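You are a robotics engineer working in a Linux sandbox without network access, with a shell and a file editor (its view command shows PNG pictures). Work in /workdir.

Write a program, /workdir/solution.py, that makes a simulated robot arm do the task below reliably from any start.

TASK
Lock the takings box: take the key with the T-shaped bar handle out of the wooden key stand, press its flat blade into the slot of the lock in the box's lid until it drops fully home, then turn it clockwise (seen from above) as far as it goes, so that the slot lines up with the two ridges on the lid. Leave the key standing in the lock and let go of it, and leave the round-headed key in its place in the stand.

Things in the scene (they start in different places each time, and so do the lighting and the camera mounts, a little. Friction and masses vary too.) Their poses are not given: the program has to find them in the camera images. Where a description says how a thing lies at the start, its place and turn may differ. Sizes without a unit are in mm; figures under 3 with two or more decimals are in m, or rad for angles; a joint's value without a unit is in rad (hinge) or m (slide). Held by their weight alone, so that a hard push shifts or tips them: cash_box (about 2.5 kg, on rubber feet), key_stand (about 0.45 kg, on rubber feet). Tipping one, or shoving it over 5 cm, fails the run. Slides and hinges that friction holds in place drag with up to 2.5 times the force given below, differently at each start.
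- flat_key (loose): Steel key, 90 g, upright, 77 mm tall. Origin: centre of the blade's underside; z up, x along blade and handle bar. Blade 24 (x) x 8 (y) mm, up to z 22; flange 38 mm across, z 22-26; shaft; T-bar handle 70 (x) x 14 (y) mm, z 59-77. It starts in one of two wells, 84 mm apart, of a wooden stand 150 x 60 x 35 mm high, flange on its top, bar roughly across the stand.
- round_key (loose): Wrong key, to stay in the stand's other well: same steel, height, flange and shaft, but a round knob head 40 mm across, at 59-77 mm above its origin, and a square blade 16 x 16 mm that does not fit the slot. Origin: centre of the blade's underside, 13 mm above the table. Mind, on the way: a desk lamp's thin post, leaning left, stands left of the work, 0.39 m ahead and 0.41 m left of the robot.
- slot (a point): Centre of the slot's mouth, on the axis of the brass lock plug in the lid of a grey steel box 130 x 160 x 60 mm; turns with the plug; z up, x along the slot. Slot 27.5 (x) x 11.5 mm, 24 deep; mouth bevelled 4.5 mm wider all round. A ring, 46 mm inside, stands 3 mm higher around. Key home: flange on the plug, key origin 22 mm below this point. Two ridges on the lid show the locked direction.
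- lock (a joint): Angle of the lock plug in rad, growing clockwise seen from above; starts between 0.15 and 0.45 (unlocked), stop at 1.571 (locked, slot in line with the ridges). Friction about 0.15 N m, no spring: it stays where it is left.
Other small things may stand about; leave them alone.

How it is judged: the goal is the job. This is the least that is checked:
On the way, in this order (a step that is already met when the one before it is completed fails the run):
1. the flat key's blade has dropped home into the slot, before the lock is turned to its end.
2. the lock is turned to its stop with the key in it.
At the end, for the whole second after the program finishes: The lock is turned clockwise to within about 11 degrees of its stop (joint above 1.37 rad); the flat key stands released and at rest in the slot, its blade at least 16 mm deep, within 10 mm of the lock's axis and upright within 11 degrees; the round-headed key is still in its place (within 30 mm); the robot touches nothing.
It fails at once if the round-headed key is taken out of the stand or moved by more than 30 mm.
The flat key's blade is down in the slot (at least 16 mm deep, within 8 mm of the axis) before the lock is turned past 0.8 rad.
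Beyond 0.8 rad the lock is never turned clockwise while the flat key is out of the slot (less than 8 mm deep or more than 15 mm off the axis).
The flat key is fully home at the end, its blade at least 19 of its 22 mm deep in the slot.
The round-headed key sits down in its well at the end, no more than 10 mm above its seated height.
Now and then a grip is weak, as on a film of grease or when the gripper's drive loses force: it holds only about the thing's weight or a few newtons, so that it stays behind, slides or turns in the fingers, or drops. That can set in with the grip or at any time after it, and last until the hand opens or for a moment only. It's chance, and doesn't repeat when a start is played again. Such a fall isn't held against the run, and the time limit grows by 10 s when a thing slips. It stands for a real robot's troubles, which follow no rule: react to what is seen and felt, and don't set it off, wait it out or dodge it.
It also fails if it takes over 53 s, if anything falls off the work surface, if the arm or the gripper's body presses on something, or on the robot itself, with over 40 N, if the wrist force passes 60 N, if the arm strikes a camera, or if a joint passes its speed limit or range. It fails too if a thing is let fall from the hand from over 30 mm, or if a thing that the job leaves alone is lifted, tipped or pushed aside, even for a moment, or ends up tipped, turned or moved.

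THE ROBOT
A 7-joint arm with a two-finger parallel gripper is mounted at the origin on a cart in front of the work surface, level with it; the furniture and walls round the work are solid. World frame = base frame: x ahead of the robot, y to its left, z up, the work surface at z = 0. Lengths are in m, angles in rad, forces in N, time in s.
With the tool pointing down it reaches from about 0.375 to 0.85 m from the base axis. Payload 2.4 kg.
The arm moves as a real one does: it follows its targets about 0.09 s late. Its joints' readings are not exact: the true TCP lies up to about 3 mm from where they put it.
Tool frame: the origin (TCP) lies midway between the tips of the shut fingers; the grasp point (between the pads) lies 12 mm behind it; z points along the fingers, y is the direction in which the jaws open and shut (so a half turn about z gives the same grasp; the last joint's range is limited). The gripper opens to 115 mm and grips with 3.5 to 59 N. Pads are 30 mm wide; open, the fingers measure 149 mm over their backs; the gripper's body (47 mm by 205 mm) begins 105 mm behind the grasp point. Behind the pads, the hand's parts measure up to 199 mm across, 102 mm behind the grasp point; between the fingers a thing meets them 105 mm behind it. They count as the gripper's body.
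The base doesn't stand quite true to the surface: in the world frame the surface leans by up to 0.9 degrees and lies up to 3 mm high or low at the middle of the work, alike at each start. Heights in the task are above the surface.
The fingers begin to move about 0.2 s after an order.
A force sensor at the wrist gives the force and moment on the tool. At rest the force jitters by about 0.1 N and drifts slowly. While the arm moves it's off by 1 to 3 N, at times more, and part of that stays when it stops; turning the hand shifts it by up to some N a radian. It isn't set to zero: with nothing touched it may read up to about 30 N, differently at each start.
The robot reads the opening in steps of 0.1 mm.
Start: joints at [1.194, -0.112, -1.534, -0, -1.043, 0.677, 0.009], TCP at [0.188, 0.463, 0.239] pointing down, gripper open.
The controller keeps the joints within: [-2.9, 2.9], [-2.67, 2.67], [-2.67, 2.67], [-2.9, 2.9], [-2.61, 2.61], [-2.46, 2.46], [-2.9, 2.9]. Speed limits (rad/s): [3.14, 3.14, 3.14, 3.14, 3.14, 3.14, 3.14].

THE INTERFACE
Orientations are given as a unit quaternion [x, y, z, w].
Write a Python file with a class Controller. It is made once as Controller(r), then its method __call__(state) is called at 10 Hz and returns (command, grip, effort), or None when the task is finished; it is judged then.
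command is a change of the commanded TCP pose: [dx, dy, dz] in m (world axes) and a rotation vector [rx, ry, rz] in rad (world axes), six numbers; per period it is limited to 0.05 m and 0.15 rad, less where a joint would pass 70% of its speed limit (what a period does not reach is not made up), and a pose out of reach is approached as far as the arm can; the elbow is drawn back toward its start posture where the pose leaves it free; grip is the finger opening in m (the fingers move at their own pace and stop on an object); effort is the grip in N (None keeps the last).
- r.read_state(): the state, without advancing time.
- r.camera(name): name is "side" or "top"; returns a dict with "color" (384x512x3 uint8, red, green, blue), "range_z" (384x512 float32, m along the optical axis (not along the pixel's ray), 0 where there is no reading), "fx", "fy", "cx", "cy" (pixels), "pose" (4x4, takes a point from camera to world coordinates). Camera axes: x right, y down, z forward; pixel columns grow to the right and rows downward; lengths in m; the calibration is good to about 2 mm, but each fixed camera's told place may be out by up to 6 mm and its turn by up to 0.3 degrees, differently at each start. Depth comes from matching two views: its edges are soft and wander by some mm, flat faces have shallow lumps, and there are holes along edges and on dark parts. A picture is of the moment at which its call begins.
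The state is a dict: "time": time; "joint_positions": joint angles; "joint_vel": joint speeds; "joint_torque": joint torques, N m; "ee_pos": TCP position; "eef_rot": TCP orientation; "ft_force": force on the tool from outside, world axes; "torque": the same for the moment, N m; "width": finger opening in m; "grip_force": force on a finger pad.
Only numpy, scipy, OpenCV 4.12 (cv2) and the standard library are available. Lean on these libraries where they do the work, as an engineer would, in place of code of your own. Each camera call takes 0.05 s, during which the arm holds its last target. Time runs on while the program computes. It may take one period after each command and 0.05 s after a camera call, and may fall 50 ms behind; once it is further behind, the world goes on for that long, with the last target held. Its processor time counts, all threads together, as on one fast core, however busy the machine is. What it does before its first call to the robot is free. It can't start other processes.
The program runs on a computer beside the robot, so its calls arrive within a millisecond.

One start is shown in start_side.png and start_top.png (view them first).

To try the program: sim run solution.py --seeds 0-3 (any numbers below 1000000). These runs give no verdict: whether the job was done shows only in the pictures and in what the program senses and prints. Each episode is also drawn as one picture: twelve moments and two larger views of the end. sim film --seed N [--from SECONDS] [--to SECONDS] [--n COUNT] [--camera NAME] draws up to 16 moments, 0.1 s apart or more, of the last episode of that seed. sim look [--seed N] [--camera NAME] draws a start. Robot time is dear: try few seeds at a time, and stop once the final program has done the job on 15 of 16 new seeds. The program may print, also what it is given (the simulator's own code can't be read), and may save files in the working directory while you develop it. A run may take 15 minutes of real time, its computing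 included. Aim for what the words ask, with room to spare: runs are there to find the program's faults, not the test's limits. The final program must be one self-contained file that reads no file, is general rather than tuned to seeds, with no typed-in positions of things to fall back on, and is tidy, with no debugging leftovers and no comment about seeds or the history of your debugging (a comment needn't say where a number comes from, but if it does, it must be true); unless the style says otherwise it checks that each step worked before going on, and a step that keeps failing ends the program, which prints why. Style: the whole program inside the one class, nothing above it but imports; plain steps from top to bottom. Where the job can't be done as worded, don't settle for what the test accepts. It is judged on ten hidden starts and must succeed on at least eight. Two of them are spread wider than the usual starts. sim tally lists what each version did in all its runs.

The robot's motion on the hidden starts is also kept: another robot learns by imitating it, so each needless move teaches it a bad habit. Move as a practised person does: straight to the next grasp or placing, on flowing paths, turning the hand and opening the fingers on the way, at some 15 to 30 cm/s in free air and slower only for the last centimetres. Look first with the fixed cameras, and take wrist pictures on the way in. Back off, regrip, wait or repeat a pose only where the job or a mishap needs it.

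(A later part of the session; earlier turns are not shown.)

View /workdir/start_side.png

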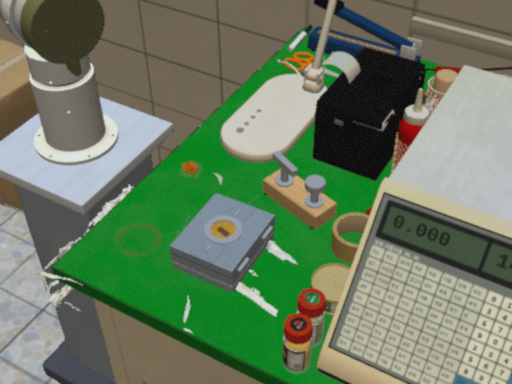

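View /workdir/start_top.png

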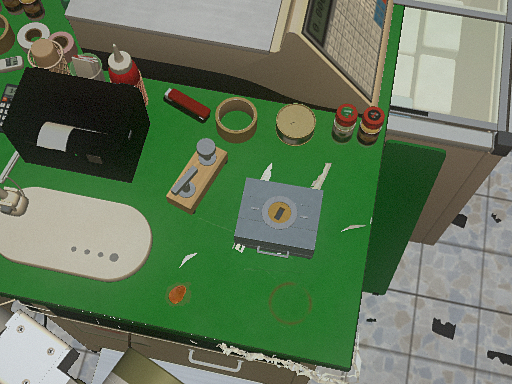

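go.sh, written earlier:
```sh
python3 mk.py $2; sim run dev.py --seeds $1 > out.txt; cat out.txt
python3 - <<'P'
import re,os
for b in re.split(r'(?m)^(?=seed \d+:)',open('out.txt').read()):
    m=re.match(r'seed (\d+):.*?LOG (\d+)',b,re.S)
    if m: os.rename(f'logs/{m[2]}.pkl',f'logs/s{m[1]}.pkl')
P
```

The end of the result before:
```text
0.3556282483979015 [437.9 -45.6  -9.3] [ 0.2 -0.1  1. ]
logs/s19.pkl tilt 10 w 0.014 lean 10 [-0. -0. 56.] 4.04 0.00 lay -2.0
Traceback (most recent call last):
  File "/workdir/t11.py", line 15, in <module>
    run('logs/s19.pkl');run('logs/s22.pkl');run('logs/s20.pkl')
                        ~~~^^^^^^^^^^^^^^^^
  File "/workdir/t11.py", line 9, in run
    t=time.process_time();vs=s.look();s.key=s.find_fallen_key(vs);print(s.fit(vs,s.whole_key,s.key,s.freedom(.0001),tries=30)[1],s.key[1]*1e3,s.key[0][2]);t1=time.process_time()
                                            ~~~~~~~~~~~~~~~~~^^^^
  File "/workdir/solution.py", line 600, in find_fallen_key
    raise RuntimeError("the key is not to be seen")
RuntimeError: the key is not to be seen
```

```bash
cd /workdir; cat > t12.py <<'E'
from t4 import *
ims=[]
for path in ('logs/s19.pkl','logs/s22.pkl','logs/s20.pkl','logs_probe/s7.pkl'):
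    log,pics,fits=pickle.load(open(path,'rb'))
    class F(Fake):
        i=0
        def camera(s,n): return {k:(v.astype('float32') if k=='range_z' else v) for k,v in pics[s.i][1][n=='side'].items() if k not in('name','hand','width')}
    f=F();s=C(f);s.survey();f.i=-1;v=s.look()[0];a=s.first_views[0]
    ch=np.linalg.norm(cv2.GaussianBlur(v['image']-a['image'],(0,0),.7),axis=2)
    d=(cv2.medianBlur(a['range_z'],5)-cv2.medianBlur(v['range_z'],5))
    ims.append(np.vstack([cv2.resize(np.clip(x,0,255).astype('uint8')[60:340,140:420],None,fx=1.6,fy=1.6) for x in (ch*140,128+d*6000)]))
cv2.imwrite('z.png',np.hstack(ims))
E
python3 t12.py
```

View /workdir/z.png

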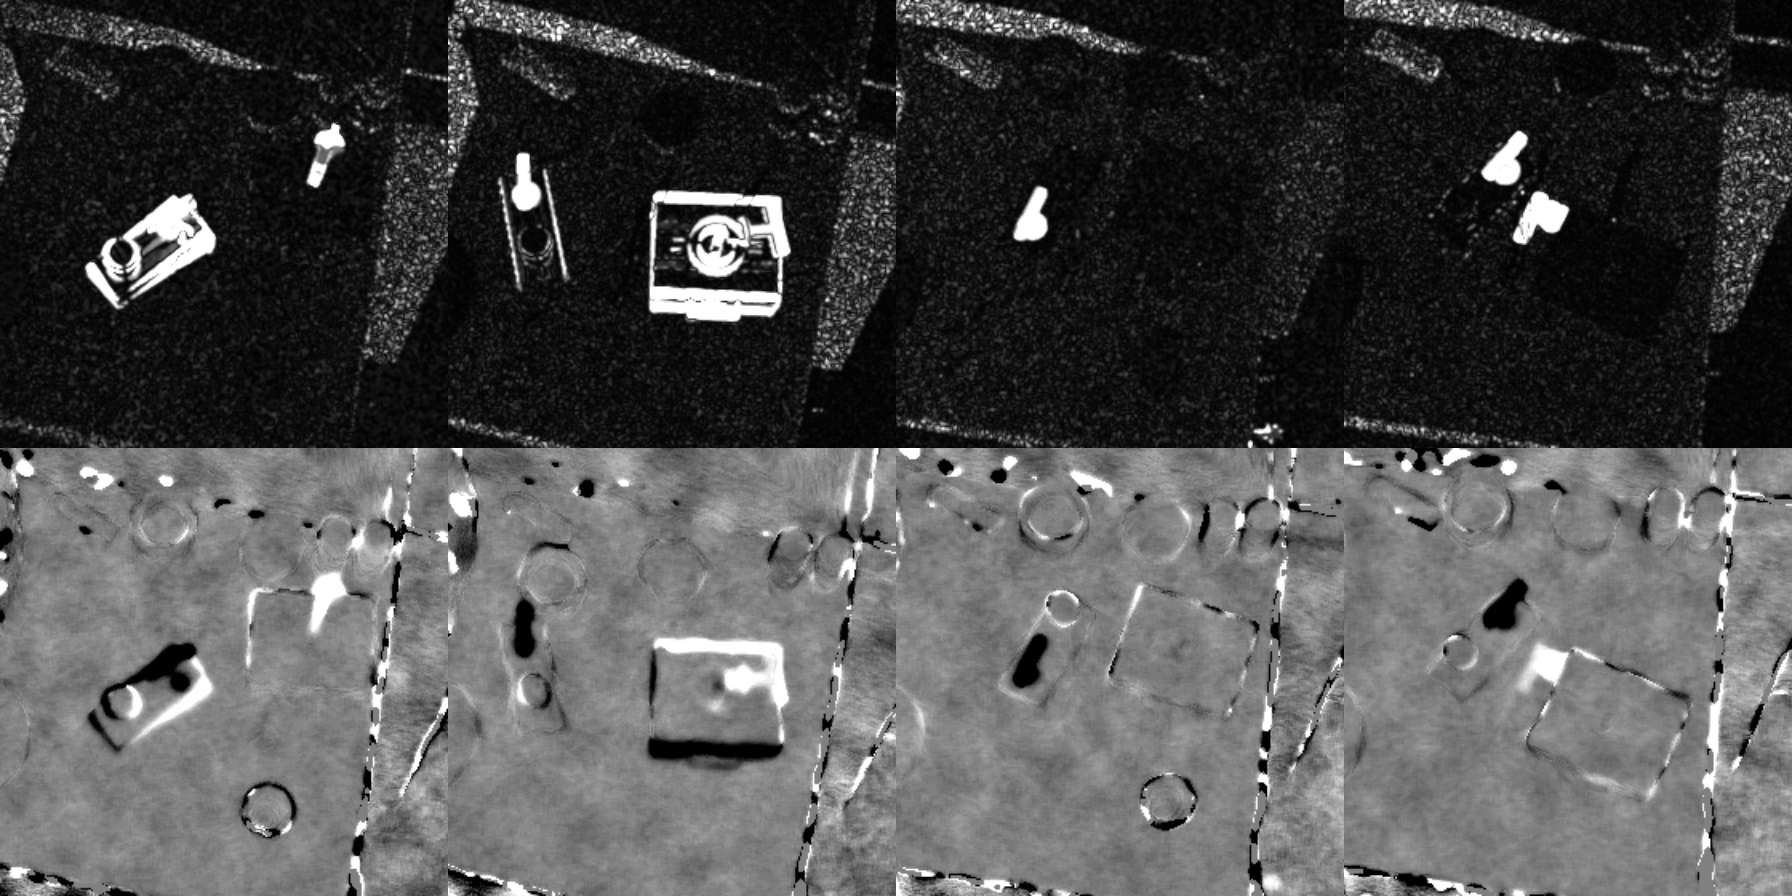

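```bash
cd /workdir; cat > t13.py <<'E'
from t4 import *
for path in sys.argv[1:]:
    log,pics,fits=pickle.load(open(path,'rb'))
    class F(Fake):
        i=0
        def camera(s,n): return {k:(v.astype('float32') if k=='range_z' else v) for k,v in pics[s.i][1][n=='side'].items() if k not in('name','hand','width')}
    f=F();s=C(f);s.survey()
    for f.i in range(len(pics)):
        vs=s.look()
        p,sc=s.fit(vs,[s.block((-.08,.08),(-.065,.065),(0,))],(s.upright(s.ridge_heading),s.lock),s.freedom(.006,.006,turn=.04),tries=600,rounds=5)
        print(f.i,'%.1f'%pics[f.i][0],(p[1]-s.lock)[:2]*1e3,'%.1f %.2f'%(np.degrees(s.heading(p[0])-s.ridge_heading),sc))
    Fo=np.array([l[0]['ft_force'] for l in log]);Fo-=np.median(Fo,0);d=np.linalg.norm(Fo,axis=1)
    for l,x,ff in zip(log,d,Fo):
        if x>8 and l[0]['time']<27: print('%.1f'%l[0]['time'],ff,l[0]['ee_pos']*1e3,l[4])
E
python3 t13.py logs/s22.pkl; python3 show.py 19 10.4 11.4 | cut -c1-130
```

```text
0 0.0 [-0.2  0.1] 0.1 0.71
1 2.3 [-0.2  0.1] 0.1 0.71
2 4.8 [-0.7  0.2] 0.4 0.66
3 5.7 [-0.2 -0.1] 0.3 0.59
4 8.0 [-0.2  0.1] 0.2 0.71
5 10.7 [-0.2  0.1] 0.2 0.59
6 14.7 [12.   0.9] -0.3 0.50
7 17.1 [12.2  0.8] -0.6 0.70
8 19.4 [12.2  0.5] -0.7 0.69
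9 25.3 [12.   0.6] -0.5 0.61
10 26.4 [12.1  0.9] -0.6 0.63
11 31.0 [12.1  0.8] -0.6 0.64
12 31.7 [12.2  0.9] -0.6 0.63
13 32.6 [12.1  1. ] -0.6 0.63
14 33.5 [12.1  0.6] -0.6 0.63
15 34.4 [12.  1.] -0.5 0.63
16 35.3 [12.2  0.9] -0.6 0.63
17 36.2 [12.  1.] -0.4 0.63
18 37.1 [12.2  0.6] -0.7 0.63
19 39.4 [12.3  0.8] -0.5 0.65
20 41.8 [12.2  0.5] -0.7 0.67
21 42.8 [12.2  0.6] -0.7 0.67
22 43.1 [12.2  0.5] -0.6 0.67
23 44.1 [12.2  0.5] -0.6 0.67
24 44.4 [12.1  0.6] -0.6 0.67
25 45.5 [12.3  0.6] -0.7 0.67
26 45.8 [12.3  0.6] -0.7 0.67
11.6 [ 0.4 -2.7 11.7] [ 469.2 -151.1   87.5] reach/follow
11.7 [ 0.5 -3.8 18.6] [ 470.3 -146.7   86.9] reach/follow
11.8 [ 5.3 -2.2 19.5] [ 472.8 -143.1   85.4] reach/follow
12.1 [10.  -1.6  7.4] [ 475.  -138.1   74.1] grip
12.2 [ 9.7 -2.   9.2] [ 475.3 -138.2   74.4] grip
12.3 [ 6.5 -2.6  7.2] [ 474.2 -137.6   74.3] grip
13.9 [-7.6 -1.2  2.4] [ 466.7 -135.3   73.2] let_go
14.0 [-17.8  -3.6   5.6] [ 461.6 -134.    73.6] let_go
14.1 [-14.4   0.    5.6] [ 461.1 -132.7   74. ] let_go
14.2 [-14.8   1.1   5.1] [ 460.4 -131.9   74.6] let_go
24.5 [-1.3  1.7  9. ] [ 492.9 -120.2   74.8] let_go
24.6 [-1.4  1.6  9.3] [ 492.9 -120.2   74.8] let_go
10.49 [520.2 -19.2  88.1] [  1.0  -4.4 -25.4] y-2.359 0.001 F [0.0 0.0 0.0] Mz 0.00 w50.0 g0 reach/follow_and_look/follow
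10.64 [521.3 -21.0  71.3] [  1.8  -5.3 -12.3] y-2.357 -0.001 F [1.1 0.9 2.3] Mz -0.05 w50.0 g0 reach/follow
10.79 [521.9 -22.4  61.4] [ 3.0 -6.5 -6.3] y-2.357 -0.001 F [ 0.9  1.7 -0.2] Mz -0.02 w50.0 g0 reach/follow
10.89 [524.9 -24.7  59.1] [ 2.0 -6.6 -7.7] y-2.356 -0.002 F [0.4 4.6 5.3] Mz -0.00 w50.0 g2 reach/follow
10.99 [528.0 -27.8  57.9] [0.0 0.0 0.0] y-2.357 -0.001 F [-5.1  7.0 18.8] Mz -0.23 w49.9 g9 reach/follow
11.09 [530.1 -29.8  57.3] [-2.1  2.0  0.6] y-2.357 -0.001 F [-1.2  4.2 17.9] Mz -0.03 w49.9 g9 let_go
11.19 [529.8 -28.0  55.5] [-1.9  0.2  9.3] y-2.354 -0.004 F [5.3 3.1 0.3] Mz 0.37 w50.0 g1 let_go
11.29 [528.4 -27.9  55.2] [-0.5  0.2 23.6] y-2.353 -0.005 F [ 5.2  2.5 -0.5] Mz 0.31 w50.0 g1 let_go
11.39 [526.2 -30.3  62.7] [ 1.8  2.5 36.1] y-2.358 -0.001 F [2.5 1.7 0.1] Mz 0.04 w50.0 g0 let_go
```

```bash
cd /workdir; python3 - <<'E'
t=open('solution.py').read()
def rep(a,b):
    global t
    assert t.count(a)==1,a
    t=t.replace(a,b)
rep("""        self.shift = {"top": np.zeros(3)""","""        self.lid = [self.block((-0.08, 0.08), (-0.065, 0.065), (0,))]
        self.shift = {"top": np.zeros(3)""")
rep("""        lid, _ = self.fit(views, [self.block((-0.08, 0.08), (-0.065, 0.065), (0,))],
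                          (self.upright(self.slot_heading - 1.27), self.lock), self.freedom(turn=0.15), tries=90)
        self.ridge_heading = self.heading(lid[0])
""","""        lid, _ = self.fit(views, self.lid, (self.upright(self.slot_heading - 1.27), self.lock),
                          self.freedom(turn=0.15), tries=90)
        self.ridge_heading = self.heading(lid[0])

    def follow_box(self, views):
        \"\"\"Notes where the box has gone, if it has been pushed.\"\"\"
        was = (self.upright(self.ridge_heading), self.lock)
        lid, score = self.fit(views, self.lid, was, self.freedom(0.006, 0.006, turn=0.04), hand_from=0.0, tries=500)
        turn = self.heading(lid[0] @ was[0].T)
        if score > self.SEEN and (np.linalg.norm(lid[1] - self.lock) > 0.0015 or abs(turn) > 0.02):
            self.lock = lid[1]
            self.ridge_heading += turn
            self.slot_heading += turn
""")
rep("""        views = self.look()
        if self.in_lock(self.key):
            parts, freedom = self.seated_key, self.freedom(0.001, 0.001, 0.003, turn=0.2)
""","""        views = self.look()
        was_in_lock = self.in_lock(self.key)
        self.follow_box(views)
        if was_in_lock:
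            self.key = (self.key[0], self.lock - self.BLADE * self.UP)
            parts, freedom = self.seated_key, self.freedom(0.001, 0.001, 0.003, turn=0.2)
""")
rep("""            views = self.look()
            key = self.find_key_in_stand""","""            views = self.look()
            self.follow_box(views)
            key = self.find_key_in_stand""")
rep("""        risen &= (np.abs(cloud[..., 2] - 0.07) < 0.075) & (np.linalg.norm(cloud - self.lock, axis=2) < 0.45)
""","""        risen &= (np.abs(cloud[..., 2] - 0.07) < 0.075) & (np.linalg.norm(cloud - self.lock, axis=2) < 0.45)
        risen &= cv2.cvtColor(top["color"], cv2.COLOR_RGB2HSV)[..., 1] < 90  # steel, not wood
        on_box = (cloud - self.lock) @ self.upright(self.ridge_heading)
        risen &= (np.abs(on_box[..., :2]) > (0.084, 0.069)).any(axis=2) | (on_box[..., 2] > 0.007)
""")
open('solution.py','w').write(t)
E
sed -i "s/vs=s.look();s.key/vs=s.look();s.follow_box(vs);s.key/; s/;run('logs\/s20.pkl')//" t11.py; echo "for i in range(2,8): run(f'logs_probe/s{i}.pkl')" >> t11.py; python3 t11.py; sh go.sh 19,22,23,24 x_drop.py
```

```text
0.4828695144804541 [457.1 -12.3  68.9] [ 0.   0.6 -0.8]
logs/s18.pkl tilt 144 w 0.038 lean 23 [ 0.  -1.3 35.3] 4.22 0.12 lay -2.0
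0.44235952092799086 [ 648.7 -224.9   70.9] [ 0.9 -0.   0.4]
logs/s19.pkl tilt 68 w 0.014 lean 1 [-5.6 -0.  65.8] 4.51 0.06 lay -2.0
0.5062319116445403 [ 494.8 -175.    87.1] [-0.   1.  -0.2]
logs/s22.pkl tilt 104 w 0.024 lean 2 [-0.  -7.8  2.9] 4.56 0.10 lay -1.9
0.5551213710575433 [500.   18.1  42.2] [-0.   0.9 -0.4]
logs_probe/s2.pkl tilt 117 w 0.024 lean 2 [-0.  -7.1  4.6] 4.35 0.11 lay -1.9
0.6224416327209007 [530.  -16.5  22.7] [-0.   1.  -0.2]
logs_probe/s3.pkl tilt 102 w 0.07 lean 1 [ 0.  -2.9 68.6] 4.04 0.09 lay -1.9
0.6376345009215825 [453.1  17.9  28. ] [-0.   1.  -0.2]
logs_probe/s4.pkl tilt 103 w 0.024 lean 1 [ 0.  -7.8  2.8] 4.23 0.11 lay -1.8
0.6017987101894301 [471.7  18.5  25.1] [-0.   1.  -0.2]
logs_probe/s5.pkl tilt 102 w 0.07 lean 3 [-0.  -2.9 68.6] 4.51 0.11 lay -1.9
0.6671404735587846 [452.7 184.   19.5] [-0.   1.  -0.2]
logs_probe/s6.pkl tilt 102 w 0.07 lean 23 [-0.  -2.9 67.4] 4.20 0.11 lay -1.9
0.5166725245587496 [ 473.8 -116.4   67. ] [-0.   0.6 -0.8]
logs_probe/s7.pkl tilt 142 w 0.038 lean 2 [-0.   2.8 35.1] 4.16 0.13 lay -2.0
seed 19: ran (23.78 s, 1.28 s of it while the program computed)
  peaks (forces smoothed over 0.04 s; joint_speed as a share of its limit): {'wrist_N': 38.76, 'joint_speed': 0.47}
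  printed:
      0.1 grasp [485.  -38.8  69. ] 0.014 tilt 0
      2.7 register_to_fingers [0.9 1.5 1.3] [0. 0. 0.] 0.54
      INJECT 11
    At 5.4 s: the key has slipped from the fingers.
      6.0 find_key_again [-0.1  3.5  0. ] [ 0.   0.  14.6] 0.31
      8.2 grasp [544.9 -47.4  25.3] 0.014 tilt 74
      11.3 register_to_fingers [2.3 0.9 0.1] [0. 0. 0.] 0.61
    At 11.8 s: the hand has run into something.
      13.6 find_key_again [ 1.2 -2.5 -0.7] [ 1.3  0.4 -2. ] 0.53
      13.6 grasp [545.7 -52.4  25.4] 0.014 tilt 74
      14.2 register_to_fingers [0.2 0.3 0.3] [0. 0. 0.] 0.61
    At 14.9 s: the hand has run into something.
      16.6 find_key_again [ 3.7 -7.4  1.1] [-0.6  1.4 -1. ] 0.47
      16.6 grasp [550.6 -60.6  24.7] 0.014 tilt 75
      17.2 register_to_fingers [ 0.5 -0.3  0.3] [0. 0. 0.] 0.60
    At 17.8 s: the hand has run into something.
      19.5 find_key_again [ 2.4 -3.9 -0.4] [ 1.2  0.7 -0.4] 0.49
      19.5 grasp [552.9 -64.7  24.7] 0.014 tilt 74
      20.1 register_to_fingers [-0.5 -0.1  0.2] [0. 0. 0.] 0.61
    At 20.8 s: the hand has run into something.
    Giving up: the hand has run into something, time after time.
    LOG 20834133 t=22.5
seed 22: ran (25.02 s, 1.07 s of it while the program computed)
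  peaks (forces smoothed over 0.04 s; joint_speed as a share of its limit): {'wrist_N': 50.9, 'joint_speed': 0.22}
  printed:
      0.1 grasp [503.1  88.   69. ] 0.014 tilt 0
      2.4 register_to_fingers [-1.4 -5.   3.1] [0. 0. 0.] 0.56
      INJECT 8
    At 4.8 s: the key has slipped from the fingers.
      5.5 find_key_again [-0.6 -0.3  0. ] [ 0.   0.  -9.6] 0.20
      7.8 grasp [478.  -63.2  12.1] 0.014 tilt 85
      10.6 register_to_fingers [-0.2  0.2 -0.1] [0. 0. 0.] 0.53
    At 11.7 s: the hand has run into something.
      13.4 find_key_again [-6.7 -2.7  0. ] [ 0.2 -0.5  2. ] 0.45
      13.4 grasp [473.8 -65.7  12. ] 0.014 tilt 85
      14.0 register_to_fingers [0.5 0.2 0. ] [0. 0. 0.] 0.50
    At 15.2 s: the hand has run into something.
      16.9 find_key_again [-4.8 -2.9 -1.1] [-0.1 -1.8 -0.7] 0.44
      16.9 grasp [467.8 -68.9  11.3] 0.014 tilt 85
      17.5 register_to_fingers [-0.2 -0.8 -0.1] [0. 0. 0.] 0.50
    At 18.6 s: the hand has run into something.
      20.3 find_key_again [-5.5 -2.6 -3.2] [-2.2 -0.4  0.7] 0.43
      20.3 grasp [463.2 -70.3  10.8] 0.014 tilt 82
      21.0 register_to_fingers [-0.5 -0.7  0.1] [0. 0. 0.] 0.51
    At 22.0 s: the hand has run into something.
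    Giving up: the hand has run into something, time after time.
    LOG 23802865 t=23.7
seed 23: ran (31.21 s, 1.06 s of it while the program computed)
  peaks (forces smoothed over 0.04 s; joint_speed as a share of its limit): {'wrist_N': 12.89, 'joint_speed': 0.68}
  printed:
      0.1 grasp [551.7  -8.8  69. ] 0.014 tilt 0
      2.8 register_to_fingers [-2.7 -8.6  2.4] [0. 0. 0.] 0.53
      INJECT 7
    At 5.1 s: the key has slipped from the fingers.
      5.8 find_key_again [-3.9 -6.2  0. ] [ 0.   0.  -9.1] 0.29
      8.1 grasp [ 526.7 -100.5   12.7] 0.024 tilt 100
      11.2 register_to_fingers [-0.9  0.8  0.1] [0. 0. 0.] 0.57
      15.5 find_key_again [ 0.9 -0.9  0.4] [ 0.6 -0.4 -2.6] 0.42
      15.5 grasp [ 397.5 -187.9   73.4] 0.07 tilt 104
      16.6 register_to_fingers [-1.6  0.9  0. ] [0. 0. 0.] 0.50
      21.1 measure_held_key [1.3 2.3 1.1] [0. 0. 0.] 0.55
      22.5 pressed True [ 0.2 -0.7  1. ]
      23.5 find_key_again [ 0.6 -0.5 -0.7] [-0.   0.  -0.6] 0.55
      23.5 grasp [ 403.8 -183.5   90.8] 0.014 tilt 0
      25.9 register_to_fingers [ 0.1 -2.4 -0. ] [0. 0. 0.] 0.60
      27.1 pressed True [ 0.6 -0.7 -0.8]
      29.9 find_key_again [-0.2  0.2 -0.9] [-0.  -0.   2.5] 0.55
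      final [ -0.2   0.2 -22.9] left -0.15
    Locked.
    LOG 18824501 t=29.8
seed 24: stopped at 13.87 s: the force at the wrist passed 60 N (13.87 s, 1.07 s of it while the program computed)
  peaks (forces smoothed over 0.04 s; joint_speed as a share of its limit): {'wrist_N': 60.04, 'joint_speed': 0.24}
  printed:
      0.1 grasp [420.3  74.7  69. ] 0.014 tilt 0
      2.3 register_to_fingers [-0.7 -0.3  0.7] [0. 0. 0.] 0.68
      INJECT 6
    At 4.5 s: the key has slipped from the fingers.
      5.1 find_key_again [-1.4 -2.5  0. ] [ 0.   0.  -8.9] 0.14
      7.3 grasp [458.9 -66.9  11.6] 0.014 tilt 89
      10.3 register_to_fingers [-0.6  0.4  0.3] [0. 0. 0.] 0.55
    At 11.3 s: the hand has run into something.
      13.1 find_key_again [-8.2 -1.5 -1.4] [-2.  -0.5 -1.9] 0.46
      13.1 grasp [449.8 -77.8  12.3] 0.014 tilt 87
      13.7 register_to_fingers [-0.2  1.1  0. ] [0. 0. 0.] 0.54
4 run
```

```bash
cd /workdir; python3 pics.py 22:3:4:5:6,19:3:4:5 45; python3 show.py 22 10.4 12 | cut -c1-120; python3 - <<'E'
import pickle,numpy as np
np.set_printoptions(precision=2,suppress=True)
for s in (19,22):
    log,pics,fits=pickle.load(open(f'logs/s{s}.pkl','rb'))
    f=[f for f in fits if f[0]==3][-1];print(f[3][0][0],f[3][0][1]*1e3)
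    print([l[2] for l in log if l[0]['time']>11.3][0])
E
```

View /workdir/z.png

```text
10.47 [493.8 -58.5  88.7] [  3.3  -1.5 -30.5] y1.749 -0.011 F [0.0 0.0 0.0] Mz 0.00 w32.0 g0 reach/follow_and_look/follo
10.62 [494.8 -59.6  67.6] [  0.4  -0.8 -14.0] y1.740 -0.002 F [-3.1  0.1  1.1] Mz -0.06 w32.0 g0 reach/follow
10.78 [496.5 -59.5  56.4] [-3.2 -1.2 -7.4] y1.740 -0.002 F [-2.5 -0.5  1.5] Mz -0.05 w32.0 g0 reach/follow
10.88 [496.2 -60.0  53.0] [-4.8 -1.0 -8.6] y1.740 -0.001 F [-0.6  0.2  2.1] Mz -0.01 w32.0 g0 reach/follow
10.97 [493.1 -60.5  47.5] [-3.5 -0.9 -7.7] y1.739 -0.001 F [-1.6  0.2  0.7] Mz -0.02 w32.0 g0 reach/follow
11.07 [491.2 -61.0  43.0] [-3.6 -0.8 -7.8] y1.739 -0.000 F [0.3 0.8 1.6] Mz -0.06 w32.0 g0 reach/follow
11.18 [489.5 -61.3  38.4] [-3.7 -0.7 -7.9] y1.738 -0.000 F [-0.3  0.3  1.5] Mz -0.03 w32.0 g0 reach/follow
11.28 [487.6 -61.7  34.0] [-3.7 -0.7 -8.0] y1.738 0.000 F [0.2 0.1 2.0] Mz -0.03 w32.0 g0 reach/follow
11.38 [485.9 -61.9  29.7] [-3.9 -0.8 -8.3] y1.738 0.000 F [-0.7  0.3  1.8] Mz -0.04 w32.0 g0 reach/follow
11.47 [484.5 -62.1  25.9] [-4.4 -1.0 -9.2] y1.738 -0.000 F [ 1.8  1.2 12.6] Mz -0.13 w32.0 g6 reach/follow
11.57 [484.7 -61.9  25.1] [0.0 0.0 0.0] y1.740 -0.001 F [ 3.8  3.6 29.7] Mz -0.27 w32.0 g14 reach/follow
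11.68 [484.9 -61.7  24.9] [-0.1 -0.2  0.3] y1.740 -0.001 F [ 3.7  3.7 34.6] Mz -0.27 w31.8 g16 let_go
11.78 [487.5 -62.0  24.4] [-2.7  0.1  0.7] y1.738 0.001 F [2.9 0.9 8.4] Mz -0.08 w24.3 g3 let_go
11.88 [485.5 -62.1  23.1] [-0.7  0.3  2.1] y1.737 0.001 F [-0.4 -0.7  2.6] Mz -0.03 w12.4 g0 let_go
11.97 [483.7 -61.9  23.8] [1.1 0.1 1.4] y1.737 0.001 F [-2.1  0.4  7.3] Mz -0.08 w20.1 g3 let_go
[[-0.7   0.53  0.49]
 [ 0.18 -0.53  0.83]
 [ 0.69  0.67  0.27]] [ 508.82 -101.04   11.53]
[[-0.71 -0.53  0.47]
 [-0.71  0.53 -0.47]
 [ 0.   -0.67 -0.74]]
[[-0.99  0.11  0.  ]
 [-0.11 -0.99  0.  ]
 [ 0.    0.    1.  ]] [503.92  92.66   9.94]
[[-0.17  0.91 -0.38]
 [ 0.99  0.15 -0.06]
 [-0.   -0.39 -0.92]]
```

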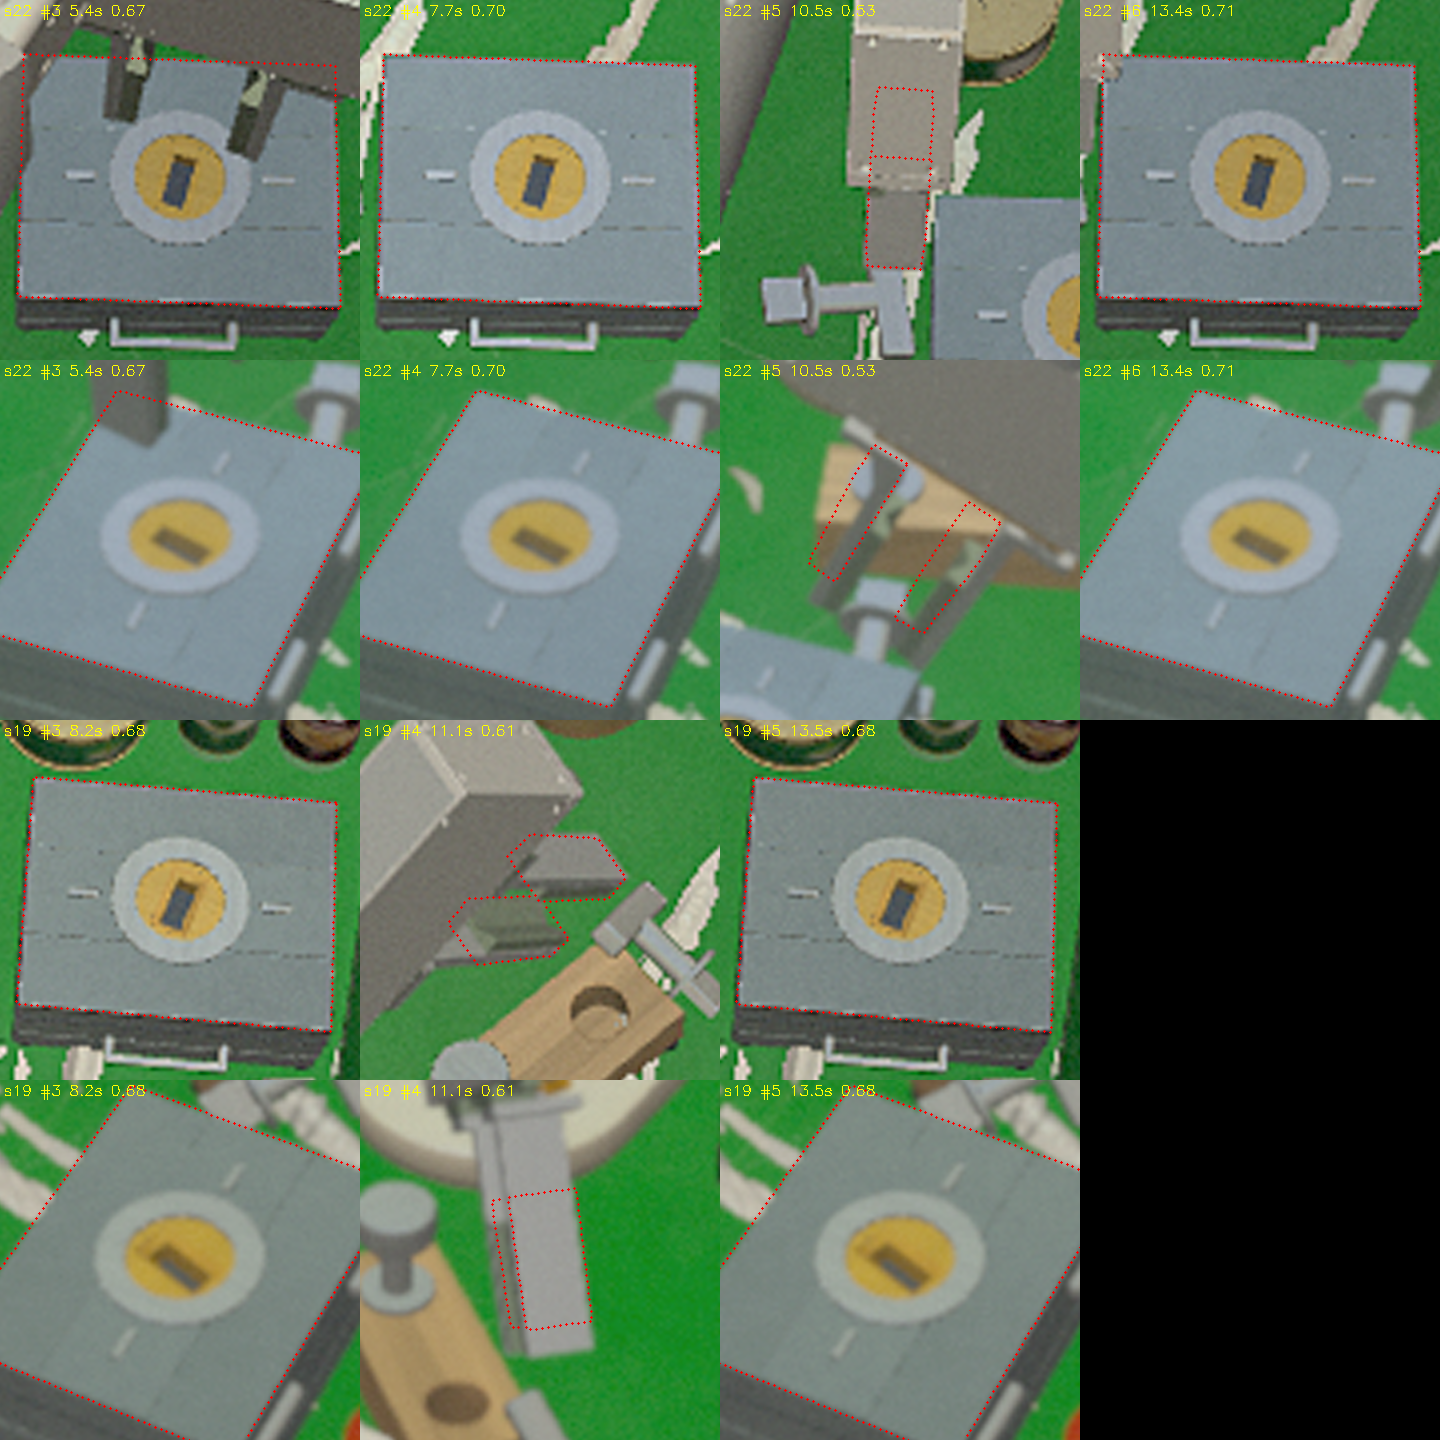

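```bash
cd /workdir; mkdir -p keep; cp logs/s19.pkl keep/a19.pkl; cp logs/s22.pkl keep/a22.pkl; cp logs/s18.pkl keep/a18.pkl; python3 - <<'E'
t=open('solution.py').read()
def rep(a,b):
    global t
    assert t.count(a)==1,a
    t=t.replace(a,b)
def between(a,b,new):
    global t
    i=t.index(a);j=t.index(b,i);t=t[:i]+new+t[j:]
between("    def is_solid","    def find_fallen_key",'''    def misfit(self, views, key):
        """How far, from 0 to 1, the cameras see through a key in this pose or it sinks into the table."""
        points = np.vstack([self.block(np.linspace(-0.028, 0.028, 7), (0,), (self.BAR_MIDDLE,)),
                            self.block((0,), (0,), (0.01, 0.024, 0.04))]) @ key[0].T + key[1]
        beyond = [-0.003 - key[1][2] - self.lowest_point(key[0])]
        for view in views:
            depth = cv2.remap(view["range_z"], self.project(view, points)[None], None, cv2.INTER_NEAREST)[0]
            beyond.append(np.clip(depth - (points - self.eye(view)) @ view["pose"][:3, 2] - 0.003, 0, 0.02).mean())
        return min(1.0, max(beyond) / 0.02)

''')
rep("or not self.is_solid(views, key):","or self.misfit(views, key) > 0.3:")
rep("""        for kept, size in ((8, 1.0), (3, 0.6), (1, 0.4)):
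            found = [self.fit(views, self.whole_key, key, size * freedom, pivot=0.045, tries=400)
                     for key, _ in sorted(found, key=lambda result: -result[1])[:kept]]
""","""        for kept, size in ((12, 1.0), (4, 0.6), (1, 0.4)):
            found.sort(key=lambda result: 0.4 * self.misfit(views, result[0]) - result[1])
            found = [self.fit(views, self.whole_key, key, size * freedom, pivot=0.045, tries=400)
                     for key, _ in found[:kept]]
""")
between("        # Height on the key, the key's axis","        scenery = self.scenery()\n        scenery = scenery[",'''        level = np.cross(self.UP, rot[:, 2]) / np.linalg.norm(rot[:2, 2])
        # Width: height on the key, direction to close along, how far the fingertips go past, and whether it can do.
        holds = {0.024: (0.001, rot[:, 0], 0.008, rot[2, 2] < 0.2 and abs(rot[2, 0]) < 0.5),
                 self.BAR_LENGTH: (self.BAR_MIDDLE, rot[:, 0], 0.003, abs(rot[2, 0]) < 0.72),
                 self.FLANGE: (0.024, level, 0.007, rot[2, 2] < 0.5),
                 self.BAR_WIDTH: (self.BAR_MIDDLE, rot[:, 1], 0.006, abs(rot[2, 1]) < 0.72)}
''')
between("        for (rank, hold), lean","            pointing = ",'''        for (rank, width), lean, aside in itertools.product(enumerate(holds), (0, 0.4, -0.4), (0, 0.009, -0.009)):
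            height, closing, depth, possible = holds[width]
            if not possible or (aside and height < self.BLADE):
                continue
''')
rep("- 0.2 * abs(aside)\n","- 0.2 * abs(aside)\n            merit -= 0.004 * self.collisions.count(width)\n")
rep("if merit < -0.008:","if merit < -0.01:")
rep("BAR_WIDTH, BAR_LENGTH = 0.014, 0.070","BAR_WIDTH, BAR_LENGTH, FLANGE = 0.014, 0.070, 0.038")
rep("        self.stop_felt = False\n","        self.collisions = []  # widths of the holds that ran into something\n        self.stop_felt = False\n")
rep("""                yield self.halt()
                raise RuntimeError("the hand""","""                self.collisions.append(self.grip_width)
                yield self.halt()
                raise RuntimeError("the hand""")
rep("""        path = self.plan([grasp + 0.03 * back, grasp], rot, speed=0.12 if standing else 0.05)
        yield from self.follow(path[:-2], limit=15)
        self.opening = 0.0
        yield from self.follow(path[-2:], limit=15)
""","""        path = self.plan([grasp + 0.03 * back, grasp], rot, speed=0.12 if standing else 0.03)
        yield from self.follow(path[:-2], limit=12 if standing else 8)
        self.opening = 0.0
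        yield from self.follow(path[-2:], limit=12)
""")
rep("""        above = grasp + 0.05 * back
""","""        standing = self.key[0][2, 2] > 0.85
        above = grasp + (0.05 if standing else 0.06) * back
""")
rep("""        standing = self.key[0][2, 2] > 0.85
        self.opening""","""        self.opening""")
rep("rot, end_speed=0.12, rounding=0.15)","rot, end_speed=0.12 if standing else 0.05, rounding=0.15)")
rep("""        face = key_rot[:, np.argmax(np.abs(key_rot[1, :2]))]
        square = Rotation.align_vectors([0, np.sign(face[1]), 0], face)[0].as_matrix()
        self.held = (square @ key_rot, key_pos * (1, 0, 1))
""","""        if self.grip_width != self.FLANGE:
            face = key_rot[:, np.argmax(np.abs(key_rot[1, :2]))]
            key_rot = Rotation.align_vectors([0, np.sign(face[1]), 0], face)[0].as_matrix() @ key_rot
        self.held = (key_rot, key_pos * (1, 0, 1))
""")
rep("""        roll = 0.5 * (self.grip_width == self.BAR_WIDTH)  # held on edge, it is left to fall flat
        rot = Rotation.from_euler("yxz", (tip, roll, heading)).as_matrix() @ self.pointing_down(np.pi * (axis[0] < 0))
""","""        down = self.pointing_down(np.pi * (axis[0] < 0))
        rots = [Rotation.from_euler("yxz", (tip, roll, heading)).as_matrix() @ down for roll in np.linspace(-0.5, 0.5, 11)]
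        rot = min(rots, key=lambda option: abs(option[2] @ self.held[0][:, 0]))  # the bar as level as may be
""")
rep("""        return -self.held[0][2, 2] > np.cos(0.35 if self.grip_width == self.BAR_WIDTH else self.LEAN + 0.15)""",
"""        lean = {self.BAR_WIDTH: 0.35, self.BAR_LENGTH: self.LEAN + 0.15}.get(self.grip_width, 0.0)
        return -self.held[0][2, 2] > np.cos(lean)""")
open('solution.py','w').write(t)
E
python3 - <<'E'
t=open('t11.py').read()
t=t[:t.index("run('logs/s18")].replace("f.i=-1","f.i=i").replace("key=None","i=-1").replace("[1],s.key[1]*1e3","[1],'mis %.2f'%s.misfit(vs,s.key),s.key[1]*1e3")
t+="""run('keep/a18.pkl');run('keep/a19.pkl',3);run('keep/a22.pkl',4)
for i in range(2,8): run(f'logs_probe/s{i}.pkl')"""
open('t11.py','w').write(t)
t=open('mk.py').read()
t=t.replace("    def is_locked(s):","""    def misfit(s,v,k):
        import sys
        o=super().misfit(v,k)
        if sys._getframe(1).f_code.co_name=='find_key_again': print('      misfit %.2f'%o)
        return o
    def is_locked(s):""")
open('mk.py','w').write(t)
E
python3 t11.py; sh go.sh 19,22,24 x_drop.py
```

```text
0.4758175594082476 mis 0.00 [456.9 -12.4  68.6] [ 0.1  0.6 -0.8]
keep/a18.pkl tilt 145 w 0.038 lean 23 [-0.1 -1.1 35.3] 4.64 0.13 lay -2.0
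0.5692631490861676 mis 0.00 [509.7 -99.5  12.9] [0.7 0.7 0.3]
keep/a19.pkl tilt 74 w 0.014 lean 42 [-5.6 -0.  65.8] 4.51 0.11 lay -2.0
0.4478954798626348 mis 0.00 [458.8  -2.1  25.5] [ 0.1  1.  -0.2]
keep/a22.pkl tilt 104 w 0.024 lean 5 [-0.  -7.8  3. ] 5.02 0.11 lay -1.9
0.5583475907709275 mis 0.02 [500.4  17.7  42.2] [-0.   0.9 -0.5]
logs_probe/s2.pkl tilt 117 w 0.024 lean 1 [-0.  -7.1  4.6] 5.09 0.12 lay -1.9
0.623184670708612 mis 0.00 [530.  -16.6  22.5] [-0.   1.  -0.2]
logs_probe/s3.pkl tilt 102 w 0.07 lean 1 [-0.  -2.9 68.6] 4.92 0.11 lay -1.9
0.6386684243326516 mis 0.00 [452.9  18.   28. ] [-0.   1.  -0.2]
logs_probe/s4.pkl tilt 103 w 0.024 lean 1 [-0.  -7.8  2.8] 5.21 0.12 lay -1.8
0.602325361510959 mis 0.00 [471.7  18.6  24.8] [-0.   1.  -0.2]
logs_probe/s5.pkl tilt 101 w 0.07 lean 2 [-0.  -2.9 68.6] 4.17 0.12 lay -1.9
0.6631921531605629 mis 0.03 [452.8 183.9  20.3] [-0.   1.  -0.2]
logs_probe/s6.pkl tilt 102 w 0.07 lean 23 [-0.  -1.2 58.6] 4.38 0.08 lay -1.9
0.515153187467797 mis 0.00 [ 474.7 -116.5   67. ] [-0.   0.6 -0.8]
logs_probe/s7.pkl tilt 142 w 0.038 lean 0 [-0.1  2.9 35. ] 4.21 0.10 lay -2.0
seed 19: stopped at 11.07 s: the arm or the gripper's body pressed on something with over 40 N (gripper body/arm wrist3 on label_scale_c11) (11.07 s, 1.31 s of it while the program computed)
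  peaks (forces smoothed over 0.04 s; joint_speed as a share of its limit): {'wrist_N': 33.65, 'joint_speed': 0.54}
  printed:
      0.1 grasp [485.  -38.8  69. ] 0.014 tilt 0
      2.7 register_to_fingers [1.  1.5 0.9] [0. 0. 0.] 0.53
      INJECT 12
    At 5.5 s: the key has slipped from the fingers.
      6.1 find_key_again [-1.3  0.5  0. ] [ 0.   0.  13.9] 0.31
      8.2 grasp [549.6 -46.3  25.8] 0.07 tilt 77
seed 22: ran (36.18 s, 0.97 s of it while the program computed)
  peaks (forces smoothed over 0.04 s; joint_speed as a share of its limit): {'wrist_N': 16.58, 'joint_speed': 0.47}
  printed:
      0.1 grasp [503.1  88.   69. ] 0.014 tilt 0
      2.4 register_to_fingers [-1.6 -4.8  2.7] [0. 0. 0.] 0.57
      INJECT 11
      4.8 measure_held_key [ 2.5 -6.1  0.5] [0. 0. 0.] 0.21
    At 5.1 s: the key has slipped from the fingers.
      5.9 find_key_again [-1.7 -0.5  0. ] [  0.   0. -11.] 0.20
      8.2 grasp [ 478.9 -162.9   73.4] 0.024 tilt 103
      11.4 register_to_fingers [-0.6 -0.3  0.1] [0. 0. 0.] 0.56
      15.9 find_key_again [-0.1 -0.4 -1.3] [-2.2 -0.9 -0.4] 0.44
          misfit 0.00
      15.9 grasp [ 476.6 -173.3   74.2] 0.07 tilt 101
      17.1 register_to_fingers [-1.7  0.5 -0.2] [0. 0. 0.] 0.53
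      22.4 measure_held_key [2.5 2.6 1. ] [0. 0. 0.] 0.53
      23.9 pressed True [0.5 0.5 0.2]
      24.8 find_key_again [ 0.8 -0.2 -0.5] [-0.  -0.   0.7] 0.53
          misfit 0.00
      24.8 grasp [ 482.7 -164.4   91. ] 0.014 tilt 0
      26.9 register_to_fingers [0.7 0.3 0.1] [0. 0. 0.] 0.60
      28.3 pressed False [ 1.4 -0.1 -4.1]
    At 30.8 s: the key turns in the fingers.
      31.7 find_key_again [-0.3 -0.3 -0.7] [-0.   0.  13.7] 0.55
          misfit 0.00
      31.7 grasp [ 480.9 -164.7   90.7] 0.014 tilt 0
      32.2 register_to_fingers [ 0.1 -0.5 -0. ] [0. 0. 0.] 0.52
      33.4 pressed True [-0.  -0.4 -1. ]
      34.8 find_key_again [-0.1 -0.7 -0.5] [-0.   0.   2.2] 0.53
          misfit 0.00
      final [ -0.1  -0.7 -22.5] left -0.17
    Locked.
    LOG 23802865 t=34.8
seed 24: ran (11.85 s, 0.15 s of it while the program computed)
  peaks (forces smoothed over 0.04 s; joint_speed as a share of its limit): {'wrist_N': 13.94, 'joint_speed': 0.38}
  printed:
      0.1 grasp [420.3  74.7  69. ] 0.014 tilt 0
      2.3 register_to_fingers [-0.7 -0.3  0.9] [0. 0. 0.] 0.68
      INJECT 13
      4.8 measure_held_key [-1.   1.1  1.9] [0. 0. 0.] 0.29
    At 5.3 s: the key has slipped from the fingers.
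      6.1 find_key_again [-0.4 -0.8 -0.7] [-0.  -0.  -0.4] 0.59
          misfit 0.00
      6.1 grasp [ 519.1 -167.7   92.4] 0.014 tilt 0
      6.4 register_to_fingers [-1.   0.5  0.1] [0. 0. 0.] 0.64
      7.7 pressed True [ 1.  -0.9 -1.3]
      10.5 find_key_again [-0.2 -1.   0.2] [0.  0.  3.2] 0.56
          misfit 0.00
      final [ -0.2  -1.  -21.8] left -0.16
    Locked.
    LOG 25817759 t=10.4
3 run
```

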